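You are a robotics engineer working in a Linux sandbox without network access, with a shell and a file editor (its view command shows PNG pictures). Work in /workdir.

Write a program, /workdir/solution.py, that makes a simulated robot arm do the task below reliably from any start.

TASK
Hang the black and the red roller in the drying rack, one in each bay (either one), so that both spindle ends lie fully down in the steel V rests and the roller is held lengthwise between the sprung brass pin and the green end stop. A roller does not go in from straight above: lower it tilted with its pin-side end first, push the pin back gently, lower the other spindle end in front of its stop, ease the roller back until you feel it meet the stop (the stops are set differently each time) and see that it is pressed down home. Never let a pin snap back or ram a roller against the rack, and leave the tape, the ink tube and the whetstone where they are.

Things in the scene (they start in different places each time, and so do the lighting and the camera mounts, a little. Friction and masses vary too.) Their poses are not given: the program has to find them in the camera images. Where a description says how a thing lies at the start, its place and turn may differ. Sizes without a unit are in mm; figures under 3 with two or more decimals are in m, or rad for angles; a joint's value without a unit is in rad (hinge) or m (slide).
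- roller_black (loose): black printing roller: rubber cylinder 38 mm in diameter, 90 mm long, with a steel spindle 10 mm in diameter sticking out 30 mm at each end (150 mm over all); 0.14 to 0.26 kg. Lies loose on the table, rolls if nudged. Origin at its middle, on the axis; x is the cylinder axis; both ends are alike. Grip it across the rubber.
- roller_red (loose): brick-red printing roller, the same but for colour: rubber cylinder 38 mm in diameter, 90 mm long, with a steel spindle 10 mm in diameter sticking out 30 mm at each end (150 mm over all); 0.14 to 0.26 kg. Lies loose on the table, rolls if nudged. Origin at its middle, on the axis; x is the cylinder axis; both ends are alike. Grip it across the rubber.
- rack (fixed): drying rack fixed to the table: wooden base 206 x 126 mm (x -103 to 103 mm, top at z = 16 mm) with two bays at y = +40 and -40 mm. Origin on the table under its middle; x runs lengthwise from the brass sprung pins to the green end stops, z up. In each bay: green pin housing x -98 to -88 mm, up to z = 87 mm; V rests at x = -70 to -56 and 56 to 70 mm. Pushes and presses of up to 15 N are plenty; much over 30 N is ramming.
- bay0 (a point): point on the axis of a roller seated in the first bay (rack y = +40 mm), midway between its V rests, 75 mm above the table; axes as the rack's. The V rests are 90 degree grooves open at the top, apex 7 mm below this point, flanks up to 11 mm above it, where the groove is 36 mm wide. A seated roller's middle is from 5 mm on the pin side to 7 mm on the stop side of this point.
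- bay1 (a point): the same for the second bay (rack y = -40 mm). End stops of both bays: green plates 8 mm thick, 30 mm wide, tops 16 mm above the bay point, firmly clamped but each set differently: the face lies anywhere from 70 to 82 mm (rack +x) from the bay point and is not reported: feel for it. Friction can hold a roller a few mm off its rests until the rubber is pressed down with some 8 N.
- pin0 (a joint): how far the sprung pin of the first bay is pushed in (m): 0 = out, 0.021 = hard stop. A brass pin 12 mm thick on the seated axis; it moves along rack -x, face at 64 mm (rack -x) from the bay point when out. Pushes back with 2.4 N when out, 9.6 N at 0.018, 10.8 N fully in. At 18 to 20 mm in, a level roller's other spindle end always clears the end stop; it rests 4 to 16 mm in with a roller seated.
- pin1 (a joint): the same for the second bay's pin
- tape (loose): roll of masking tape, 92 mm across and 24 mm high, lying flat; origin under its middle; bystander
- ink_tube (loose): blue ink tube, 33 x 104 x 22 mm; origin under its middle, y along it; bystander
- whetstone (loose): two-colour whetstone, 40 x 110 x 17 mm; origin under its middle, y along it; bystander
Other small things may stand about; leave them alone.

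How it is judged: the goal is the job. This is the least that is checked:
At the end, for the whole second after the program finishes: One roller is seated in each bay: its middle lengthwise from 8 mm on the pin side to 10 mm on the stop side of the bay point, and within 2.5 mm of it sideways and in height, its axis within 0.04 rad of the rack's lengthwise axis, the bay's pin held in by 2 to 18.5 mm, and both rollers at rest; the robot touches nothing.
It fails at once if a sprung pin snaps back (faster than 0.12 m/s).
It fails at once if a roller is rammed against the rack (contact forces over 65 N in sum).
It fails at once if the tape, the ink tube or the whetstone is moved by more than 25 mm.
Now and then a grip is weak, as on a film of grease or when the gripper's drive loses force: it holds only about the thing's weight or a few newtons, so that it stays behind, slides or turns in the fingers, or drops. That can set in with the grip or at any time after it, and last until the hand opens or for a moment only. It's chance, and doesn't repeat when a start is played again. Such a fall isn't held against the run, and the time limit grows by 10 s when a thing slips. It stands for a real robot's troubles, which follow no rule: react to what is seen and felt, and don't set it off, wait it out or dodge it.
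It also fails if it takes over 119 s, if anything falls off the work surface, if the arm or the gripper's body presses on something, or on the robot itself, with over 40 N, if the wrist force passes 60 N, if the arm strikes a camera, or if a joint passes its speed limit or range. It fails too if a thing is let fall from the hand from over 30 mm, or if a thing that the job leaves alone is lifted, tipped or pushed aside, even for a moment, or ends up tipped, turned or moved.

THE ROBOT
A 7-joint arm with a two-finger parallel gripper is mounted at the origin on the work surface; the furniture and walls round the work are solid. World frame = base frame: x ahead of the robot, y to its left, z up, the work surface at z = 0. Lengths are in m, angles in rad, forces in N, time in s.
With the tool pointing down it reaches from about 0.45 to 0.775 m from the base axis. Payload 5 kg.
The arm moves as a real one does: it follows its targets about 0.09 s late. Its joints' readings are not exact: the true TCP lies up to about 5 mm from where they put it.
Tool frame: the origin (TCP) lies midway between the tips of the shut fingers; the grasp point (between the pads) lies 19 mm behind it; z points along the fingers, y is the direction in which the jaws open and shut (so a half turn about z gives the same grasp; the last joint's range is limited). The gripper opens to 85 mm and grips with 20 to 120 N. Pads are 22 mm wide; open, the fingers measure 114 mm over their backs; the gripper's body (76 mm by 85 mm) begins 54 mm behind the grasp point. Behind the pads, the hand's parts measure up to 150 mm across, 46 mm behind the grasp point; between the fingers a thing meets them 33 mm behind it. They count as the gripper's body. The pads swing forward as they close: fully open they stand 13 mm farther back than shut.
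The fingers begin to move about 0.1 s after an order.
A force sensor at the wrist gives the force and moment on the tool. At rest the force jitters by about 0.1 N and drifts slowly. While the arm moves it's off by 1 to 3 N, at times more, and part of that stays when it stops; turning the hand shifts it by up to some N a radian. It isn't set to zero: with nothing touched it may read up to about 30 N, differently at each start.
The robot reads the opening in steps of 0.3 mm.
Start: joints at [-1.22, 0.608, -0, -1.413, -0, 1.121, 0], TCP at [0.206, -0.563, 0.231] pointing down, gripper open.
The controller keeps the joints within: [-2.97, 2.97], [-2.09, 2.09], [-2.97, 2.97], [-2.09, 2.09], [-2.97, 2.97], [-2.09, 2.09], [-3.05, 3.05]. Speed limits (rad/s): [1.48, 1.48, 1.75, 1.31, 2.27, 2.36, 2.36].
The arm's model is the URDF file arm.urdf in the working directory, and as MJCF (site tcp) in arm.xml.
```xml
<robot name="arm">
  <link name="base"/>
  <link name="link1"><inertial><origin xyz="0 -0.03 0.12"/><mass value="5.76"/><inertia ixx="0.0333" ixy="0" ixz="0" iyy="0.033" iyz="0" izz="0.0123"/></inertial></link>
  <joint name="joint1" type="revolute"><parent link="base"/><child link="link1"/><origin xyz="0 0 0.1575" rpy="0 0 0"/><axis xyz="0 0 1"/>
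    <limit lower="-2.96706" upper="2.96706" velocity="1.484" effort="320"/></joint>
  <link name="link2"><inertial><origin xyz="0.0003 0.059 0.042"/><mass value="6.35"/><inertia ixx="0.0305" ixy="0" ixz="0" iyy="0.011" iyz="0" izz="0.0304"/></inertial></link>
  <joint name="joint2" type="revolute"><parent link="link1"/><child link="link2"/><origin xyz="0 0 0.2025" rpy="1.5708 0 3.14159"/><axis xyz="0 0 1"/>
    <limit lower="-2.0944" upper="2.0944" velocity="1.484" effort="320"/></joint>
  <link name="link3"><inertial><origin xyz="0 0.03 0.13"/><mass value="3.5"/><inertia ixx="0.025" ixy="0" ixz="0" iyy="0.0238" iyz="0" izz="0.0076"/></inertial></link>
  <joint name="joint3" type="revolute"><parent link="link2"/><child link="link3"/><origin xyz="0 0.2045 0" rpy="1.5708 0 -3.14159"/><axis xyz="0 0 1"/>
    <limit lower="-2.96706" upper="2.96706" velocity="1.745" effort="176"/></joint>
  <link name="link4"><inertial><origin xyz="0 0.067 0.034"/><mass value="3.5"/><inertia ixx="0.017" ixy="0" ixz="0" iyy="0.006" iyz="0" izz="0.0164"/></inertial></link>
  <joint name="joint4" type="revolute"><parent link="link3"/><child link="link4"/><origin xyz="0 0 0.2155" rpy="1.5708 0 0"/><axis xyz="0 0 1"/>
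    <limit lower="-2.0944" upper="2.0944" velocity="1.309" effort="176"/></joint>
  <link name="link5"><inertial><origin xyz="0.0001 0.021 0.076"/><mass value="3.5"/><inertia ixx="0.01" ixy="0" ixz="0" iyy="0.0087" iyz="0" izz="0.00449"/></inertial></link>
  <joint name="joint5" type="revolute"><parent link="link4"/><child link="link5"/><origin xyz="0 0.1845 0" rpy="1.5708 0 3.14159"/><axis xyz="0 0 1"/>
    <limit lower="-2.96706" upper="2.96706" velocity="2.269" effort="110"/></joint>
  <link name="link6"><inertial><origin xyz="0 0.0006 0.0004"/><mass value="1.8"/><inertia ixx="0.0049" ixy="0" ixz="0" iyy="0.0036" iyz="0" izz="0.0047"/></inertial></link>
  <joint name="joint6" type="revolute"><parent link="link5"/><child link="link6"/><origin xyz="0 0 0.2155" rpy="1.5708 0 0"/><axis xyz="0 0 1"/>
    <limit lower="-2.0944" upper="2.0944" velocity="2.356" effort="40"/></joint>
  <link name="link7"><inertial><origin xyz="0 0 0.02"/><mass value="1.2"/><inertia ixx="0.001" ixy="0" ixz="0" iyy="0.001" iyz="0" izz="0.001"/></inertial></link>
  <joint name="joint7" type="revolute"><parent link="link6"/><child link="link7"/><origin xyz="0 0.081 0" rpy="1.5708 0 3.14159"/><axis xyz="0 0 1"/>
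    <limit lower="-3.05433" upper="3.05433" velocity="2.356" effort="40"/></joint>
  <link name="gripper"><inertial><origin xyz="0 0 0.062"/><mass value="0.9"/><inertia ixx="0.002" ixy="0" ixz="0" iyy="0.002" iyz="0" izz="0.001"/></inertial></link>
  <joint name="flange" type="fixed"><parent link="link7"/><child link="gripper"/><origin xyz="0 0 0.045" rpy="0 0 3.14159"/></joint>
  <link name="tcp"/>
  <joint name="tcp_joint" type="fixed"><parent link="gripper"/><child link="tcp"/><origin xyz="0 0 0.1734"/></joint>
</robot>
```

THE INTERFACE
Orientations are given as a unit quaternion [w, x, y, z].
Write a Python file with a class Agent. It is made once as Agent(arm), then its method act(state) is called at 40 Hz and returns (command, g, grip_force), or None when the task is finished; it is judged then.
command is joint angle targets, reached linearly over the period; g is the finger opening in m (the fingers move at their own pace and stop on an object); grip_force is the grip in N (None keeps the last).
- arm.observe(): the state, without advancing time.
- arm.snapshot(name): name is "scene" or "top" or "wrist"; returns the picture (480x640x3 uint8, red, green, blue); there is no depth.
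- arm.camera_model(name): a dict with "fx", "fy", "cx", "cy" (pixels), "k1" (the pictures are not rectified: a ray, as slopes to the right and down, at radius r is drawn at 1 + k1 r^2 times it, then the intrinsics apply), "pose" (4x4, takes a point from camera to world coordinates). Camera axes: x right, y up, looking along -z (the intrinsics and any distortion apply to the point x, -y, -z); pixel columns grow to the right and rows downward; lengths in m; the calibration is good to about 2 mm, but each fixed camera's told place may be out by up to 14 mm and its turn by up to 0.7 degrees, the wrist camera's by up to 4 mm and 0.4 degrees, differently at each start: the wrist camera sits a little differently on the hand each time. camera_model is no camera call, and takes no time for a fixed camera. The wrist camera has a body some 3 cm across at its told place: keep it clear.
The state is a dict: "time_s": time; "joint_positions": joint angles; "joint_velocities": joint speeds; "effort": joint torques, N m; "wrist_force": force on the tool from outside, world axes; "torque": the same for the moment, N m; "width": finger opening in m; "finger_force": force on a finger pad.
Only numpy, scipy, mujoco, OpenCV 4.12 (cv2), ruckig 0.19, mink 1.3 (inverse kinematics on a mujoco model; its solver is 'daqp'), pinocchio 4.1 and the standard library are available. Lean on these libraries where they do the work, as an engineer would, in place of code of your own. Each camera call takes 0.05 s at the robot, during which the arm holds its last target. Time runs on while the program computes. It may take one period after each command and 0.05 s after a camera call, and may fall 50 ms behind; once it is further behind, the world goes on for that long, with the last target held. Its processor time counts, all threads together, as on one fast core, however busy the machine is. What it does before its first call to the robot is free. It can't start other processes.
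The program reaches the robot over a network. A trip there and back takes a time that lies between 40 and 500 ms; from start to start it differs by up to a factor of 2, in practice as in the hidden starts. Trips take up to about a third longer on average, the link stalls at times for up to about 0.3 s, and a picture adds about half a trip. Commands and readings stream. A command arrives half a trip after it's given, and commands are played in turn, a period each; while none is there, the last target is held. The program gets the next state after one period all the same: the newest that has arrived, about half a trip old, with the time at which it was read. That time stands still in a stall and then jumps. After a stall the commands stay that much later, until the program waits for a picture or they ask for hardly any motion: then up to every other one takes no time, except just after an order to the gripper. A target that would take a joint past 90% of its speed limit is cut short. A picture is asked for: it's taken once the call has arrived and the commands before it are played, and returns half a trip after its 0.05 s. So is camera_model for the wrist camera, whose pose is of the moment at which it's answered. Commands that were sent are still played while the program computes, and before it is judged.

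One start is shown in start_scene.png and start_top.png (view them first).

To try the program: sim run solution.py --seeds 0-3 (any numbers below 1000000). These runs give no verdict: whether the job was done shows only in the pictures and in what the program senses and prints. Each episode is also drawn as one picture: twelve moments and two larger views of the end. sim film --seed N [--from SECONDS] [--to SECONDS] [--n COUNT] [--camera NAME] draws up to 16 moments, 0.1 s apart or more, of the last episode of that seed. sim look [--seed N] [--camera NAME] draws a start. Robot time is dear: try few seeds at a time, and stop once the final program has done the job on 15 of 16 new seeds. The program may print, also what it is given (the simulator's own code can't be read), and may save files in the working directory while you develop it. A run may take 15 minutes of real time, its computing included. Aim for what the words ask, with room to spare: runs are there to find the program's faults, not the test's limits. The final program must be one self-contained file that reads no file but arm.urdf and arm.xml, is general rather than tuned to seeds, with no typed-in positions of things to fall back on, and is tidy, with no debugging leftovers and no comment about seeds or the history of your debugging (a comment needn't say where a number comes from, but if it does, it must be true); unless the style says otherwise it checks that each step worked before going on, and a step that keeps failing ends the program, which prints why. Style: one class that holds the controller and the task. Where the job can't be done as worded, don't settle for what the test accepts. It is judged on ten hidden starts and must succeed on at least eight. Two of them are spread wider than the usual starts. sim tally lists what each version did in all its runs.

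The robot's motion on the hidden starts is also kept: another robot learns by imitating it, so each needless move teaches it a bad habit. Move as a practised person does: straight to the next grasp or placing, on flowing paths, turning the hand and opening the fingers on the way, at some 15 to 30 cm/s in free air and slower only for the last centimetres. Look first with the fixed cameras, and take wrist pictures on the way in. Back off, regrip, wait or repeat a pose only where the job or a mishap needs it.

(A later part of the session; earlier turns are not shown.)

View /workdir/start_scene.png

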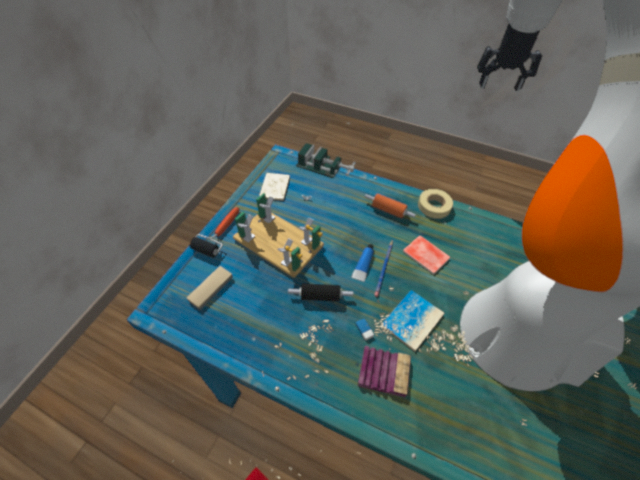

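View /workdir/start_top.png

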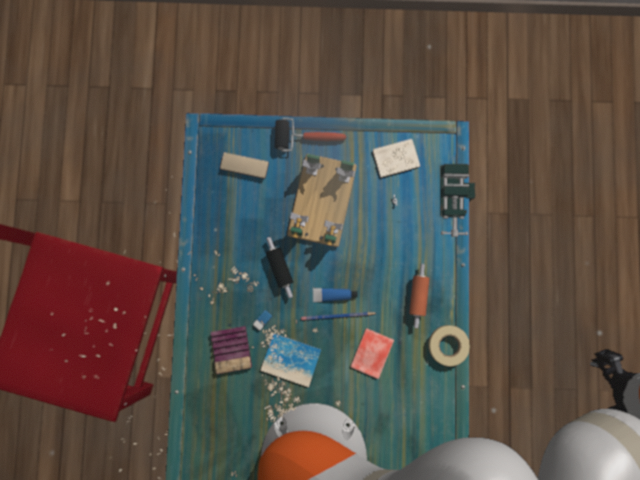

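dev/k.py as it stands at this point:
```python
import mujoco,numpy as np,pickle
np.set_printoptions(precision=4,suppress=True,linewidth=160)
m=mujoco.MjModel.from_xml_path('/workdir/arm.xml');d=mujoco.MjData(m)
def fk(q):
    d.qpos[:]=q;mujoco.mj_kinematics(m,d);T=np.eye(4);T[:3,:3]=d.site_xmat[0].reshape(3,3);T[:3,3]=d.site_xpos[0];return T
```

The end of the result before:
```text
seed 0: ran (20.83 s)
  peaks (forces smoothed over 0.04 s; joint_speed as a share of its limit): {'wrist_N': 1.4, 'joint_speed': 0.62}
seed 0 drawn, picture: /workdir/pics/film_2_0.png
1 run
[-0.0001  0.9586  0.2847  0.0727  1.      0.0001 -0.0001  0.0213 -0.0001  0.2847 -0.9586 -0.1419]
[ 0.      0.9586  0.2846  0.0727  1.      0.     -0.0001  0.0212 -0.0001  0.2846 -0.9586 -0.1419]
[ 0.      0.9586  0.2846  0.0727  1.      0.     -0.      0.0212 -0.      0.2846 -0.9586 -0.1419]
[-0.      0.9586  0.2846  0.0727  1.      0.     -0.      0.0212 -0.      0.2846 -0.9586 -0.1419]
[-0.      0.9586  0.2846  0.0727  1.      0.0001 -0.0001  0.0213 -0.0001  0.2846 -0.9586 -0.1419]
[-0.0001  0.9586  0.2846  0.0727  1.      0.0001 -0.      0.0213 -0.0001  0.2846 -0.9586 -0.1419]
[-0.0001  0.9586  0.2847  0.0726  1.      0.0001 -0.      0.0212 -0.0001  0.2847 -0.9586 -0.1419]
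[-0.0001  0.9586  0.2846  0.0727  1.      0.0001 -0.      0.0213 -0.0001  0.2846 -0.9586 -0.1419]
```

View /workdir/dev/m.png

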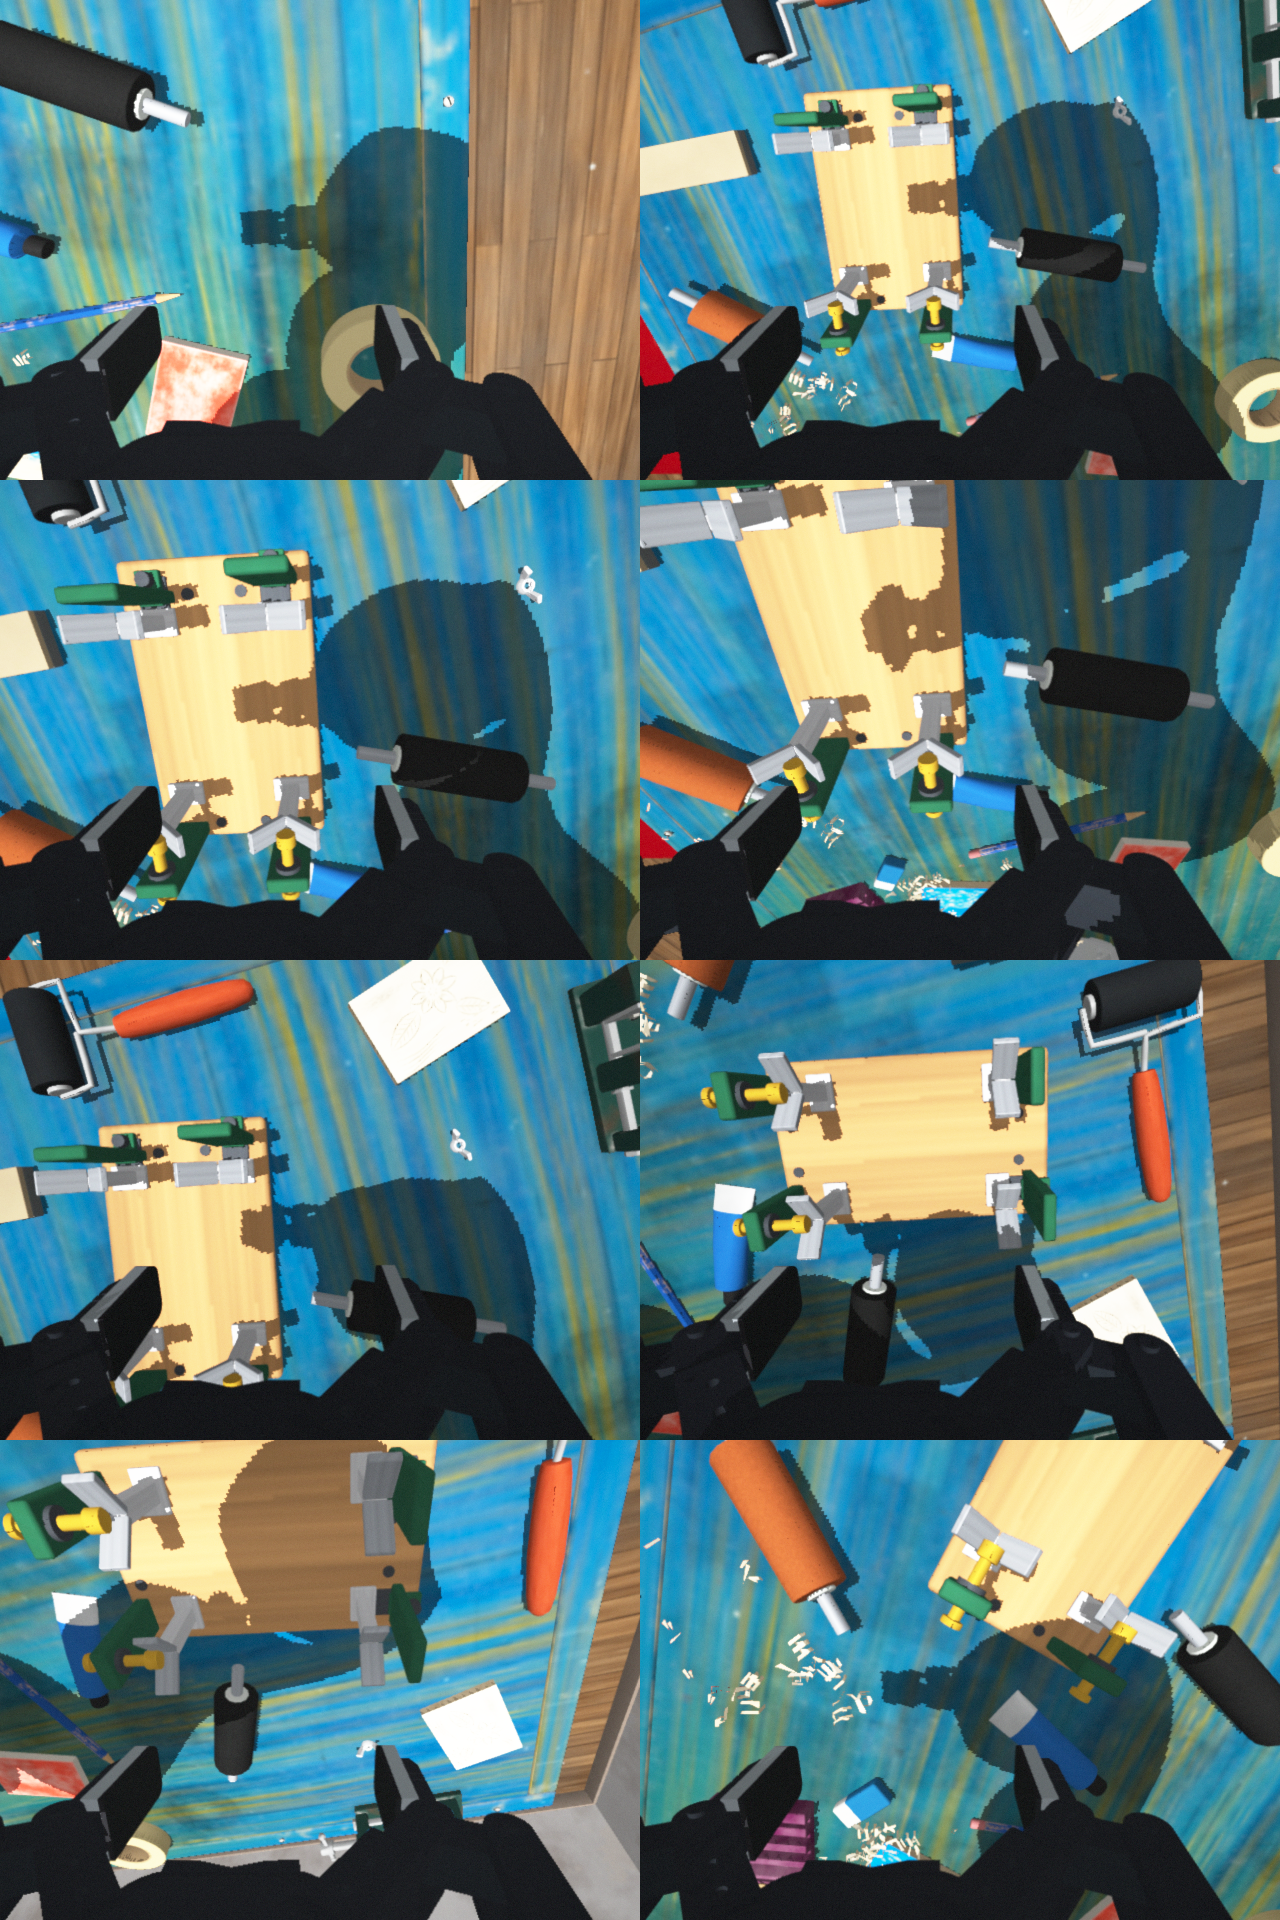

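```bash
cd /workdir; (for s in $(seq 10 45); do sim look --seed $s --camera top >/dev/null; done) ; cd dev; python3 -c "
import pickle,cv2,numpy as np
L,P=pickle.load(open('d/p1.pkl','rb'))
a=P[5][0][50:320,40:440,::-1]; b=P[2][0][50:440,40:340,::-1]
cv2.imwrite('m.png',cv2.resize(a,None,fx=4,fy=4,interpolation=cv2.INTER_CUBIC))
cv2.imwrite('w.png',cv2.resize(b,None,fx=4,fy=4,interpolation=cv2.INTER_CUBIC))
ims=[cv2.imread(f'../pics/look_{s}.png')[90:390,160:490] for s in range(10,40)]
cv2.imwrite('t.png',np.vstack([np.hstack(ims[i:i+6]) for i in range(0,30,6)]))
"
```

View /workdir/dev/m.png

View /workdir/dev/w.png

View /workdir/dev/t.png

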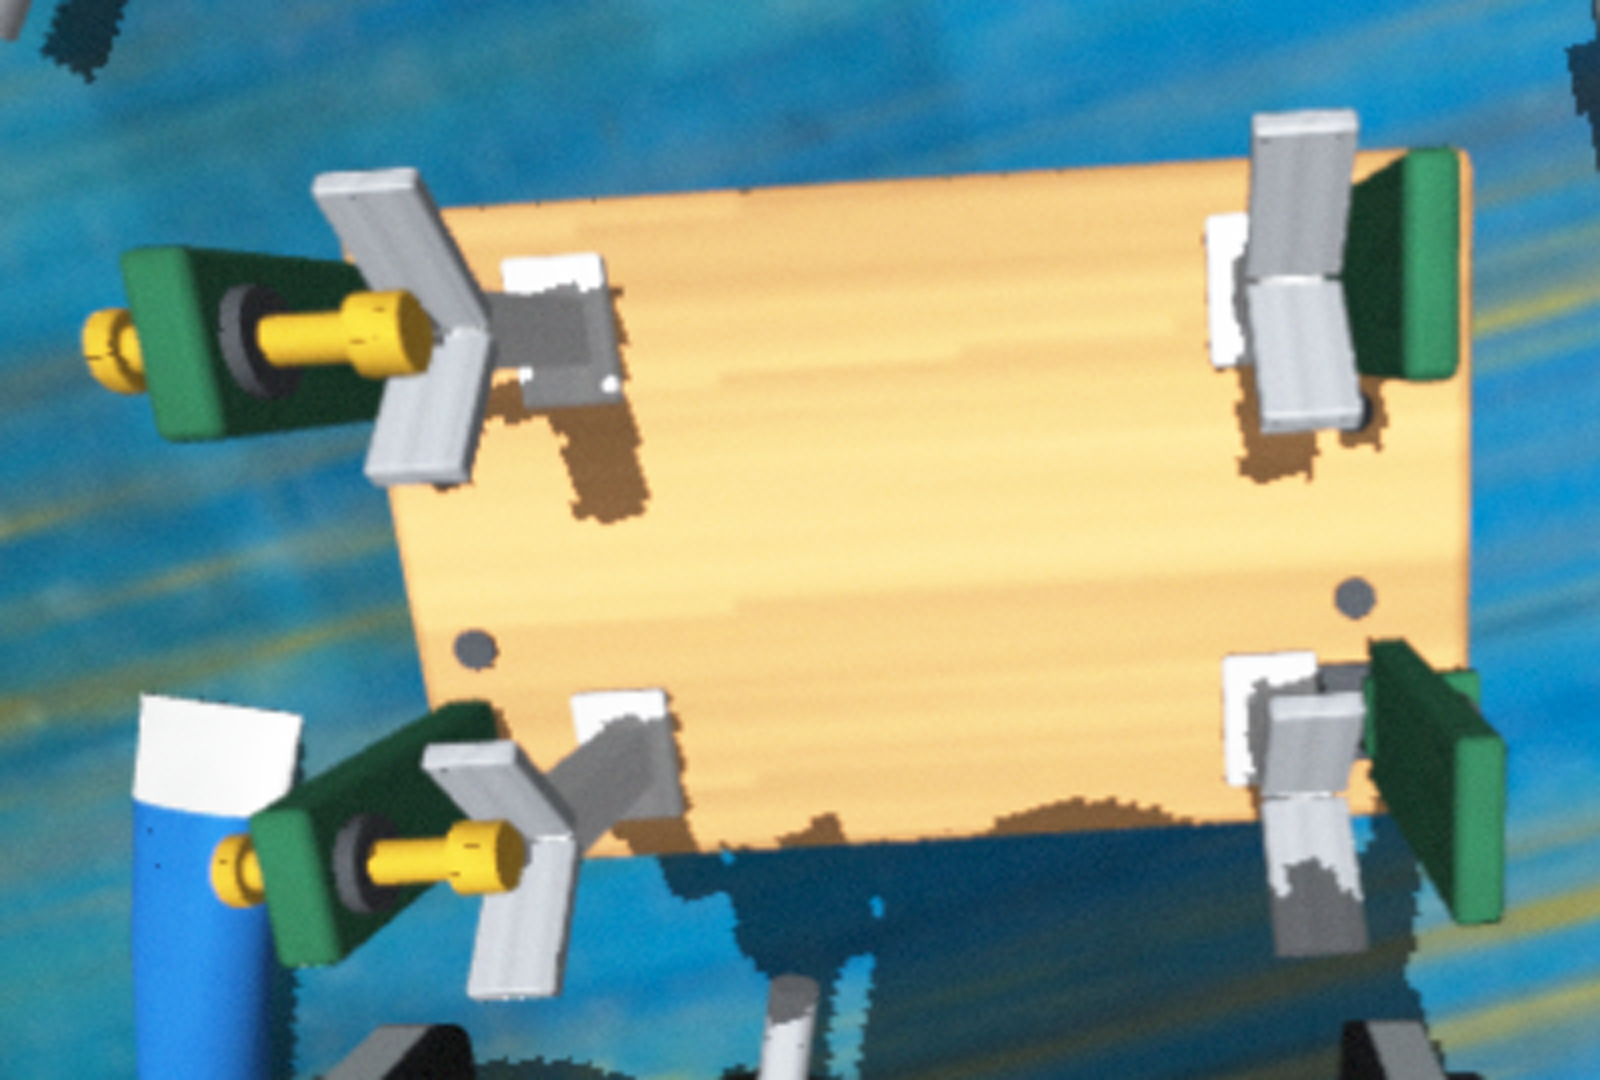

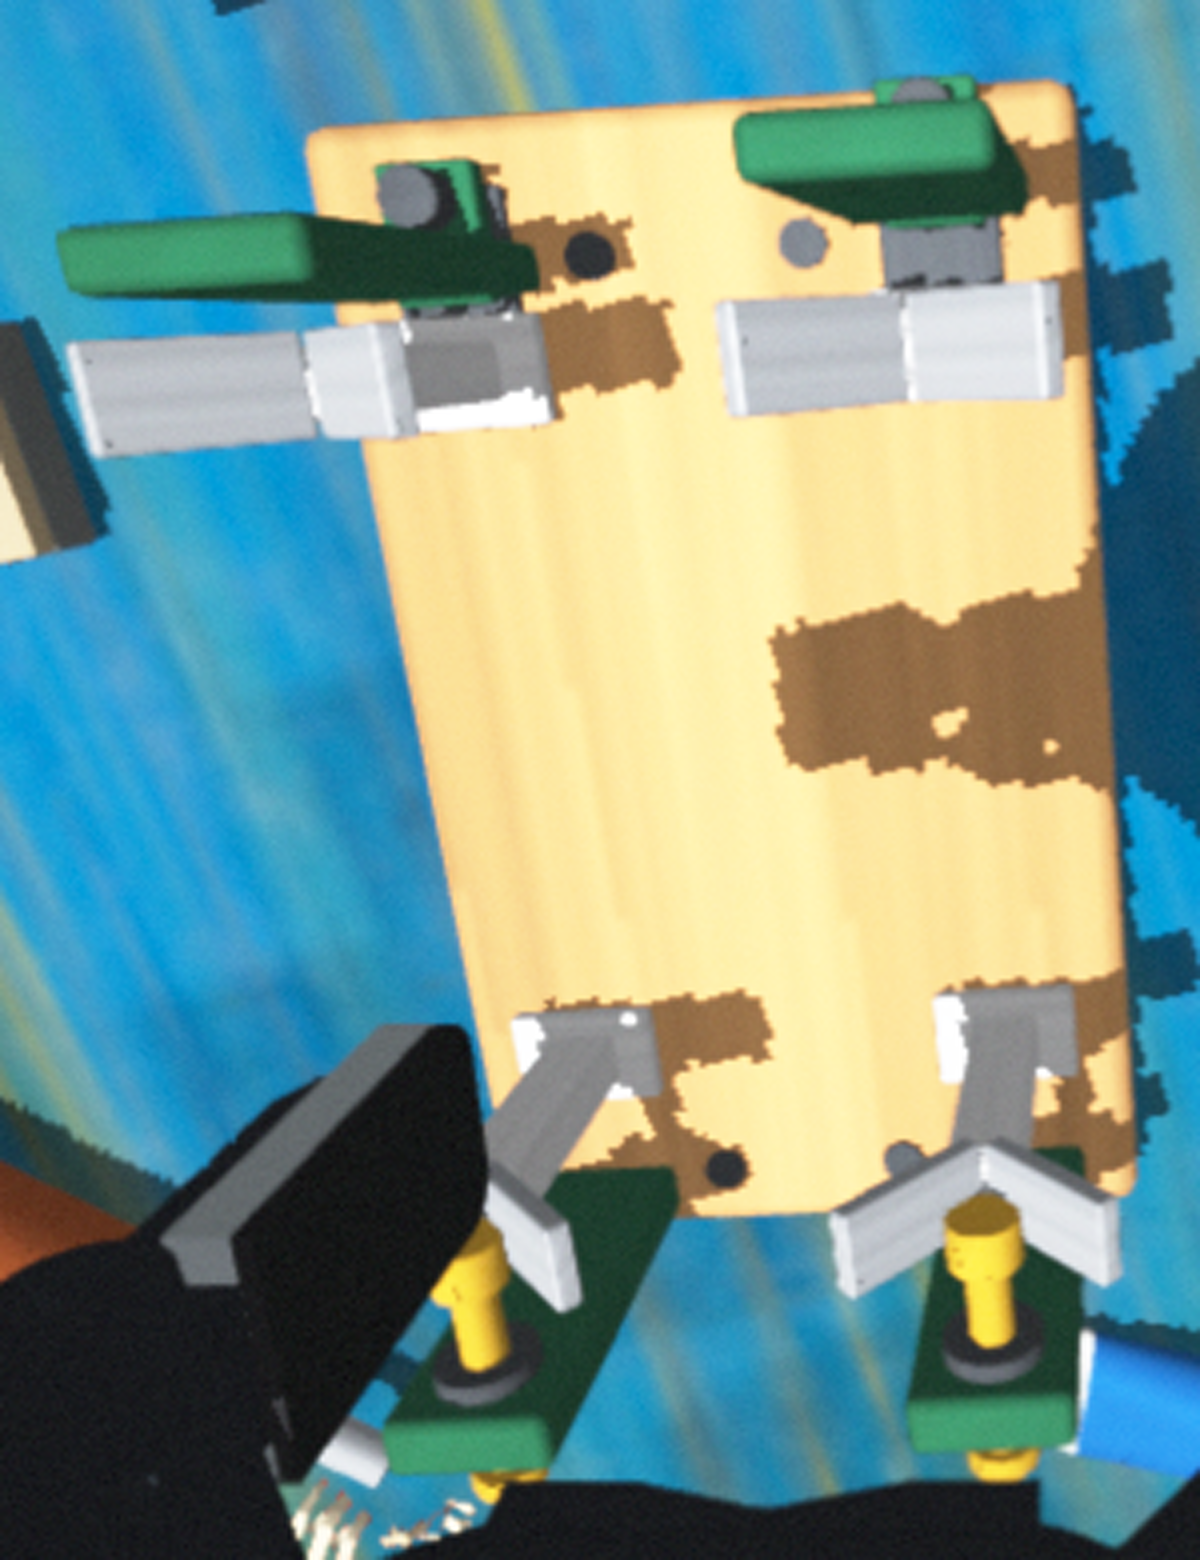

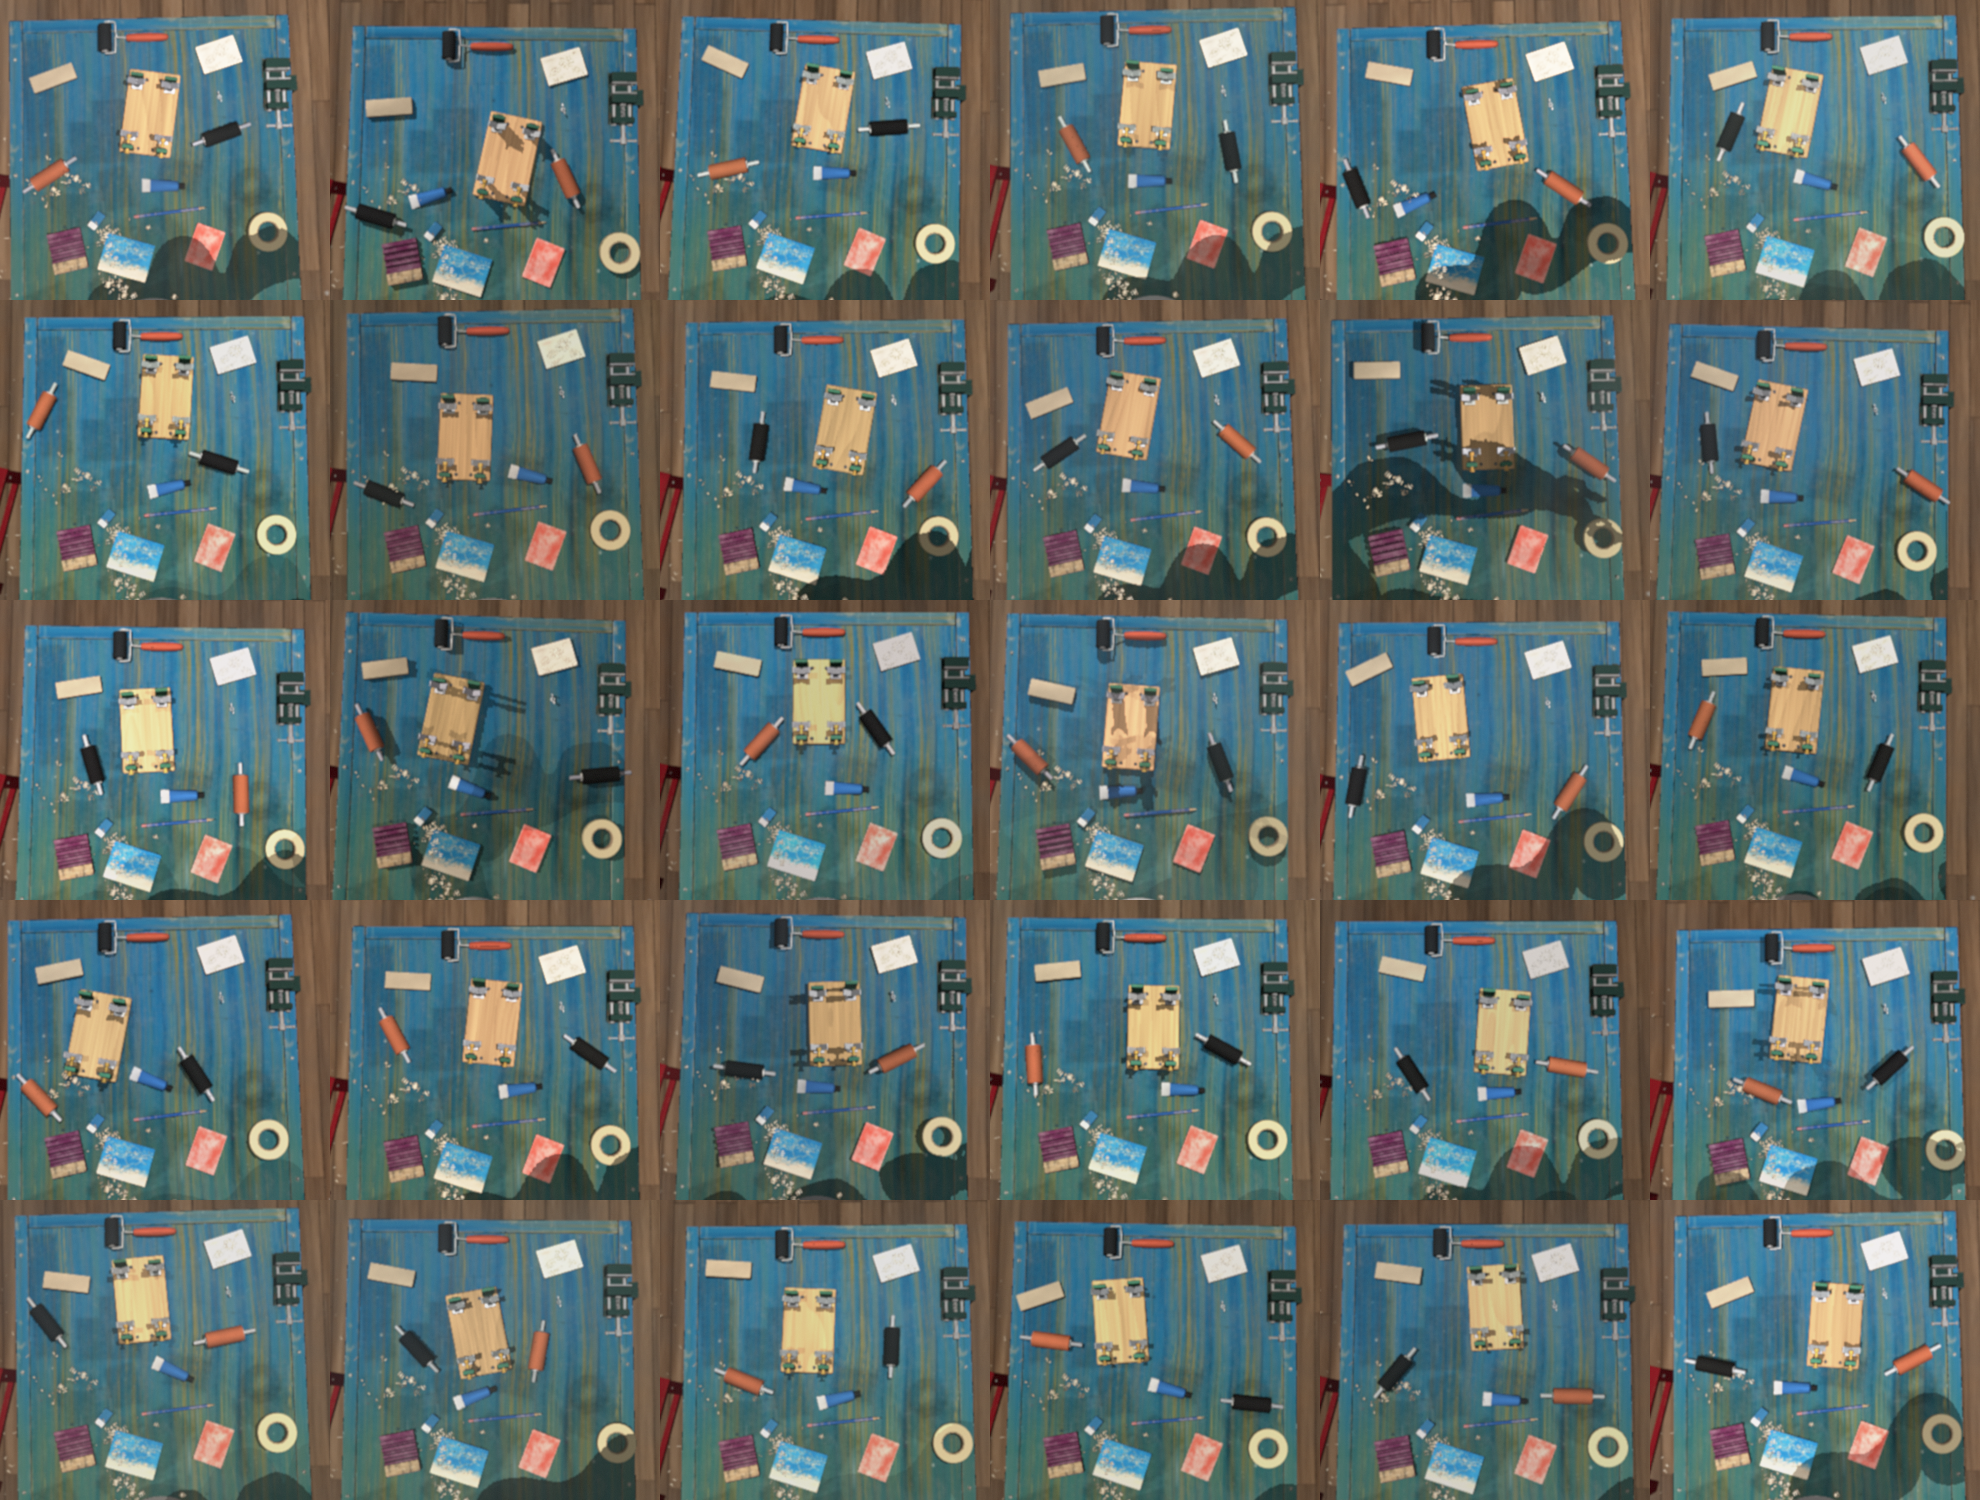

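```bash
cd /workdir/dev; cat > vis.py <<'E'
import numpy as np, cv2, itertools
from scipy.spatial.transform import Rotation
from scipy.optimize import least_squares
def pose(p=(0,0,0),yaw=0,pitch=0,roll=0):
    T=np.eye(4);T[:3,:3]=Rotation.from_euler('ZYX',[yaw,pitch,roll]).as_matrix();T[:3,3]=p;return T
def project(cam,P):
    T=cam['pose']; p=(P-T[:3,3])@T[:3,:3]
    xy=p[...,:2]*[1,-1]/np.maximum(-p[...,2:],1e-2)
    xy=xy*(1+cam['k1']*np.minimum((xy**2).sum(-1,keepdims=True),3))
    return xy*[cam['fx'],cam['fy']]+[cam['cx'],cam['cy']]
def box(x,y,z,r):
    return np.array(list(itertools.product(*[(min(a)+r,max(a)-r) for a in (x,y,z)])))*1e-3, r*1e-3
def cyl(x,R,r,y=0,z=0):
    a=np.linspace(0,2*np.pi,24,endpoint=False)
    return np.array([(e,y+(R-r)*np.cos(t),z+(R-r)*np.sin(t)) for e in (x[0]+r,x[1]-r) for t in a])*1e-3, r*1e-3
def rack(d,stops):
    P=[('wood',*box((-103,103),(-63,63),(0,16),d['rb']))]
    for y,s in zip((40,-40),stops):
        P.append(('green',*box((-98,-88),(y-d['hw'],y+d['hw']),(16,87),d['rg'])))
        P.append(('green',*box((s,s+8),(y-15,y+15),(20,91),d['rg'])))
        P.append(('brass',*cyl((-64-d['hl'],-64),6,.5,y,75)))
        for x in (-63,63):
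            for sg in (1,-1):
                v,r=box((-7,7),(0,d['vl']),(-d['vt'],0),d['rv'])
                T=pose(np.array([x,y,67.93])*1e-3,0 if sg>0 else np.pi,0,np.pi/4)
                P.append(('steel',v@T[:3,:3].T+T[:3,3],r))
    return P
def classes(im):
    h,s,v=cv2.split(cv2.cvtColor(cv2.GaussianBlur(im,(3,3),0).astype(np.float32)/255,cv2.COLOR_RGB2HSV))
    return {k:m.astype(np.float32) for k,m in dict(
      wood=(h>24)&(h<68)&(s>.2)&(s<.68)&(v>.15), brass=(h>35)&(h<62)&(s>.68)&(v>.2),
      green=(h>120)&(h<165)&(s>.35)&(v>.08), steel=(s<.18)&(v>.25), black=(v<.27)&(s*v<.05),
      red=((h<26)|(h>350))&(s>.5)&(v>.15)).items()}
def outline(cam,T,core,r,gap=5):
    W=core@T[:3,:3].T+T[:3,3]; uv=project(cam,W)
    i=cv2.convexHull(uv.astype(np.float32),returnPoints=False)[:,0]; j=np.roll(i,-1)
    L=np.linalg.norm(uv[j]-uv[i],axis=1); c=np.r_[0,np.cumsum(L)]
    s=np.arange(gap/2,c[-1],gap); k=np.searchsorted(c,s,'right')-1; f=((s-c[k])/L[k])[:,None]
    a,b=W[i[k]],W[j[k]]; X=a+(b-a)*f
    n=np.cross(a-cam['pose'][:3,3],b-a); n/=np.linalg.norm(n,axis=1,keepdims=True)
    n*=np.sign(((X-W.mean(0))*n).sum(1))[:,None]
    X=X+r*n; t=project(cam,X+(b-a)*.01)-project(cam,X); m=np.c_[t[:,1],-t[:,0]]; m/=np.linalg.norm(m,axis=1,keepdims=True)
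    m*=np.sign(((project(cam,X+n*1e-3)-project(cam,X))*m).sum(1))[:,None]
    return (X-T[:3,3])@T[:3,:3],project(cam,X),m
def edges(im,C,uv,m,reach):
    s=np.arange(-reach-3,reach+3.1,.5); g=(uv[:,None]+s[:,None]*m[:,None]).astype(np.float32)
    I=cv2.remap(im,g,None,cv2.INTER_LINEAR,borderMode=cv2.BORDER_REPLICATE); M=cv2.remap(C,g,None,cv2.INTER_LINEAR,borderMode=cv2.BORDER_REPLICATE)
    G=np.linalg.norm(I[:,2:]-I[:,:-2],axis=2); G=np.pad(G,((0,0),(1,1)))
    n=len(s); ins=(M[:,0:n-12]+M[:,2:n-10])/2; out=1-(M[:,10:n-2]+M[:,12:])/2
    sc=ins*out*np.minimum(G[:,6:-6],1e9)/(1+(s[6:-6]/reach)**2)
    k=sc.argmax(1); r=np.arange(len(k)); ok=((ins*out)[r,k]>.6)&(G[r,k+6]>8)
    idx=k[:,None]+6+np.arange(-3,4); w=G[r[:,None],idx]**2+1e-6
    off=(w*s[idx]).sum(1)/w.sum(1)
    ok&=(uv[:,0]>4)&(uv[:,0]<635)&(uv[:,1]>4)&(uv[:,1]<475)
    return ok,uv+off[:,None]*m
E
cat > cal.py <<'E'
from vis import *; import pickle; from k import fk
L,P=pickle.load(open('d/p1.pkl','rb'))
d=dict(rb=2,hw=14,rg=1.5,hl=9,vl=25.5,vt=4,rv=.5)
stops=[71,81]
# initial from image 1 base corners
cam=P[1][1]
def ray(cam,u,v,z):
    r=cam['pose'][:3,:3]@np.array([(u-cam['cx'])/cam['fx'],-(v-cam['cy'])/cam['fy'],-1]);o=cam['pose'][:3,3];return o+r*(z-o[2])/r[2]
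a,b,c=ray(cam,164,94,.016),ray(cam,312,84,.016),ray(cam,322,307,.016)
ce=(a+c)/2; yaw=np.arctan2(*(b-c)[[1,0]]); print(ce,yaw,np.linalg.norm(a-b),np.linalg.norm(b-c))
out=[]
for n in [1,2,3,4,5,6,7]:
    im,cam,_=P[n]; C=classes(im); f=im.astype(np.float32)
    x=np.array([ce[0],ce[1],0,yaw,0,0]); x0=x.copy(); parts=rack(d,stops)
    for reach in (12,6,3,2,2):
        T=pose(x[:3],*x[3:]); A=[]
        for i,(cl,core,r) in enumerate(parts):
            X,uv,m=outline(cam,T,core,r,3); ok,e=edges(f,C[cl],uv,m,reach); A.append((X[ok],e[ok],m[ok],np.full(ok.sum(),i)))
        X,E,M,I=[np.concatenate(a) for a in zip(*A)]
        def res(x):
            T=pose(x[:3],*x[3:]); return ((project(cam,X@T[:3,:3].T+T[:3,3])-E)*M).sum(1)
        x=least_squares(res,x,loss='cauchy',f_scale=reach/5,x_scale=1e-3).x
    r=res(x); print(n,np.round(x[:3]*1e3,1),np.round(x[3:],4),len(r),np.median(abs(r)).round(2),{c:np.median(r[[parts[i][0]==c for i in I]]).round(2) for c in ('wood','green','steel','brass')})
    big=cv2.resize(im[...,::-1],None,fx=4,fy=4,interpolation=cv2.INTER_CUBIC); T=pose(x[:3],*x[3:])
    for cl,core,rr in parts:
        for p in outline(cam,T,core,rr,2)[1]: cv2.circle(big,tuple(int(v) for v in (p+.5)*4),1,(0,0,255),-1)
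    cv2.imwrite(f'o{n}.png',big)
cv2.imwrite('m.png',cv2.imread('o5.png')[200:1280,160:1760])
E
python3 cal.py
```

View /workdir/dev/m.png

```text
[0.5734 0.038  0.016 ] -0.22558297857672577 0.12400754995271919 0.20485289585358477
1 [574.5  38.8  -0.7] [-0.2132  0.0064 -0.0046] 484 0.32 {'wood': np.float64(0.19), 'green': np.float64(0.92), 'steel': np.float64(-0.08), 'brass': np.float64(0.34)}
2 [574.6  39.1  -0.9] [-0.2129  0.0057 -0.0066] 602 0.32 {'wood': np.float64(0.2), 'green': np.float64(0.89), 'steel': np.float64(0.02), 'brass': np.float64(0.53)}
3 [574.7  38.6  -0.5] [-0.2146  0.0057 -0.0086] 564 0.29 {'wood': np.float64(0.15), 'green': np.float64(1.35), 'steel': np.float64(0.02), 'brass': np.float64(0.58)}
4 [574.5  40.5  -0.8] [-0.211   0.0068  0.0082] 434 0.4 {'wood': np.float64(0.34), 'green': np.float64(0.59), 'steel': np.float64(0.06), 'brass': np.float64(0.82)}
5 [576.7  36.5  -0.9] [-0.2119  0.0105 -0.0095] 589 0.5 {'wood': np.float64(0.27), 'green': np.float64(1.37), 'steel': np.float64(-0.14), 'brass': np.float64(0.41)}
6 [578.   37.3   0.8] [-0.2153  0.0086 -0.0047] 599 0.5 {'wood': np.float64(0.25), 'green': np.float64(0.96), 'steel': np.float64(0.02), 'brass': np.float64(0.59)}
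7 [576.1  38.9  -1.9] [-0.2117  0.0055  0.0038] 423 0.23 {'wood': np.float64(0.06), 'green': np.float64(0.44), 'steel': np.float64(0.03), 'brass': np.float64(0.12)}
```

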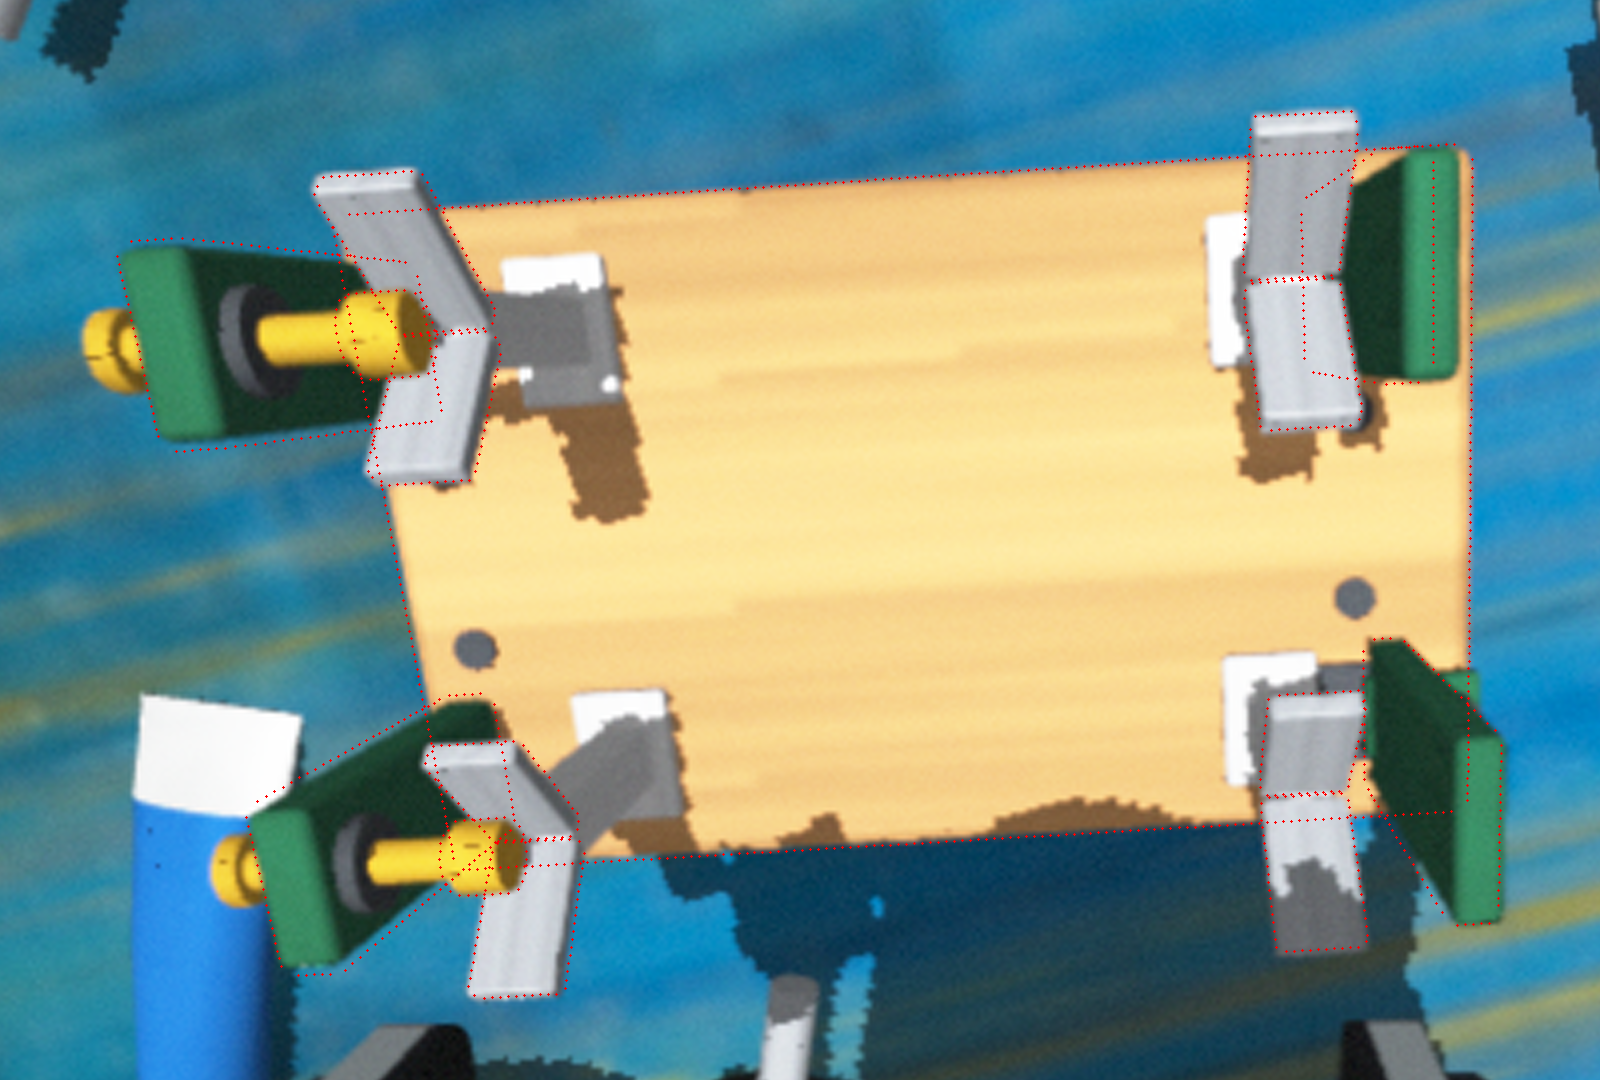

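```bash
cd /workdir/dev; cat > cal2.py <<'E'
from vis import *; import pickle
L,P=pickle.load(open('d/p1.pkl','rb'))
d=dict(rb=2,hw=13,rg=1.5,hl=8,vl=25.5,vt=3,rv=.5,s0=74,s1=81)
V=[(classes(P[n][0]),P[n][0].astype(np.float32),P[n][1]) for n in (1,2,3,4,5,6,7)]
xs=[np.array([.575,.038,0,-.213,.006,-.005]) for v in V]
def cost(d,refit):
    parts=rack(d,[d['s0'],d['s1']]); R=[]
    for n,(C,f,cam) in enumerate(V):
      for reach in refit or (2,):
        x=xs[n];T=pose(x[:3],*x[3:]); A=[]
        for i,(cl,core,r) in enumerate(parts):
            X,uv,m=outline(cam,T,core,r,3); ok,e=edges(f,C[cl],uv,m,reach); A.append((X[ok],e[ok],m[ok]))
        X,E,M=[np.concatenate(a) for a in zip(*A)]
        def res(x):
            T=pose(x[:3],*x[3:]); return ((project(cam,X@T[:3,:3].T+T[:3,3])-E)*M).sum(1)
        if refit: xs[n]=least_squares(res,x,loss='cauchy',f_scale=reach/5,x_scale=1e-3).x
      R.append(res(xs[n]))
    R=np.concatenate(R); return np.exp(-R**2/.3).sum(),np.median(abs(R))
cost(d,(8,4,2))
for it in range(3):
    for k in d:
        vs=[d[k]+e for e in (-1.5,-1,-.5,-.25,0,.25,.5,1,1.5) if d[k]+e>=0 and not(k=='rv' and d[k]+e>1.2)]
        d[k]=max(vs,key=lambda v:cost({**d,k:v},None)[0])
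    print(d,cost(d,(2,)))
for x in xs: print(np.round(x*1e3,1))
E
python3 cal2.py; python3 -c "
import pickle,cv2,numpy as np
L,P=pickle.load(open('d/p1.pkl','rb'))
a=P[0][0][20:150,60:220,::-1]; b=P[7][0][100:230,110:270,::-1]
cv2.imwrite('m.png',cv2.resize(np.hstack([a,b]),None,fx=5,fy=5,interpolation=cv2.INTER_CUBIC))
F=np.array([l[0]['wrist_force'] for l in L]);M=np.array([l[0]['torque'] for l in L]);t=np.array([l[0]['time_s'] for l in L])
np.set_printoptions(precision=3,suppress=True,linewidth=150)
for i in range(0,len(L),16): print(i,t[i].round(2),F[i]-F[0],M[i]-M[0])
"
```

View /workdir/dev/m.png

```text
{'rb': 2.5, 'hw': 12.75, 'rg': 1.5, 'hl': 8.25, 'vl': 27.0, 'vt': 3, 'rv': 0.5, 's0': 74.5, 's1': 82} (np.float64(2707.9651879963412), np.float64(0.2473719865616402))
{'rb': 2.75, 'hw': 12.75, 'rg': 1.5, 'hl': 8.25, 'vl': 26.75, 'vt': 3, 'rv': 0.25, 's0': 74.75, 's1': 82} (np.float64(2880.0765379672494), np.float64(0.2085358837337772))
{'rb': 3.0, 'hw': 12.75, 'rg': 1.5, 'hl': 8.5, 'vl': 26.75, 'vt': 3, 'rv': 0.25, 's0': 74.75, 's1': 82} (np.float64(2922.6620326609054), np.float64(0.20270580614615774))
[ 574.7   39.    -0.8 -214.2    3.3   -0.7]
[ 5.748e+02  3.920e+01 -7.000e-01 -2.132e+02  4.000e+00 -4.000e-01]
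[ 5.748e+02  3.870e+01 -4.000e-01 -2.154e+02  5.000e+00 -8.000e-01]
[ 574.7   40.2   -2.1 -212.     3.7    3.9]
[ 576.8   36.5   -1.1 -212.8    7.2   -8.4]
[ 5.781e+02  3.690e+01  5.000e-01 -2.152e+02  5.400e+00 -9.000e+00]
[ 576.    38.8   -1.7 -212.3    5.    -1.3]
0 0.0 [0. 0. 0.] [0. 0. 0.]
16 0.27 [-0.08  -0.348 -0.065] [-0.01   0.009 -0.005]
32 0.68 [-2.432  0.108  0.209] [-0.036  0.049  0.009]
48 1.08 [-1.482  1.436  0.846] [-0.064  0.036 -0.018]
64 1.49 [-0.887  1.139  0.404] [-0.087  0.02  -0.029]
80 1.88 [-1.496 -0.377 -0.19 ] [-0.115  0.001 -0.065]
96 2.29 [-1.859  0.434  0.231] [-0.135 -0.002 -0.07 ]
112 3.33 [-2.888 -1.097 -0.283] [-0.185 -0.013 -0.082]
128 3.72 [-3.859 -1.607 -0.553] [-0.204  0.015 -0.081]
144 4.13 [-3.467 -4.856 -0.822] [-0.223  0.022 -0.09 ]
160 4.53 [-1.873  0.793 -1.206] [-0.176  0.002 -0.075]
176 4.93 [-1.123  1.282  0.632] [-0.131 -0.012 -0.063]
192 5.32 [-1.675 -0.15  -1.375] [-0.133 -0.016 -0.071]
208 6.35 [-2.709 -0.827 -0.147] [-0.169  0.001 -0.077]
224 6.77 [-2.869 -1.156 -0.225] [-0.169  0.001 -0.068]
240 7.17 [-2.452  0.488  0.866] [-0.137 -0.006 -0.066]
256 8.2 [-2.492 -0.884 -0.253] [-0.165  0.004 -0.078]
272 8.58 [-2.713 -0.637 -0.832] [-0.197 -0.119 -0.091]
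288 9.0 [-2.652 -1.536  1.186] [-0.286 -0.431 -0.16 ]
304 10.02 [-2.753 -0.701  0.715] [-0.287 -0.473 -0.175]
320 10.41 [-3.483  0.256  0.794] [-0.254 -0.407 -0.146]
336 10.81 [-3.608 -2.178  0.27 ] [-0.175 -0.051 -0.085]
352 11.22 [-3.865 -0.038 -1.852] [-0.109  0.293 -0.012]
368 12.22 [-2.758 -0.291 -0.793] [-0.075  0.327  0.004]
384 12.62 [-3.105 -0.259 -0.16 ] [-0.103  0.334 -0.015]
400 13.02 [-2.55  -3.52  -1.439] [-0.205  0.245 -0.059]
416 13.39 [-2.762 -3.292 -0.635] [-0.278  0.068 -0.111]
432 13.82 [-4.096 -5.352 -0.528] [-0.274 -0.147 -0.146]
448 14.22 [-2.641 -4.775 -0.189] [-0.244 -0.228 -0.149]
464 15.21 [-3.225 -5.583  0.109] [-0.256 -0.209 -0.144]
480 15.61 [-1.546 -5.02   0.862] [ 0.07  -0.32  -0.147]
496 16.01 [-2.985 -3.779  1.203] [ 0.392 -0.383 -0.141]
512 17.01 [-2.546 -5.047  1.021] [ 0.369 -0.399 -0.128]
528 17.42 [-3.12  -4.391 -0.947] [ 0.312 -0.408 -0.141]
544 17.82 [-2.203 -4.749  0.446] [ 0.123 -0.376 -0.146]
560 18.23 [-4.406 -4.876 -0.273] [-0.113 -0.213 -0.141]
576 18.61 [-4.453 -0.756 -0.817] [-0.201 -0.058 -0.124]
```

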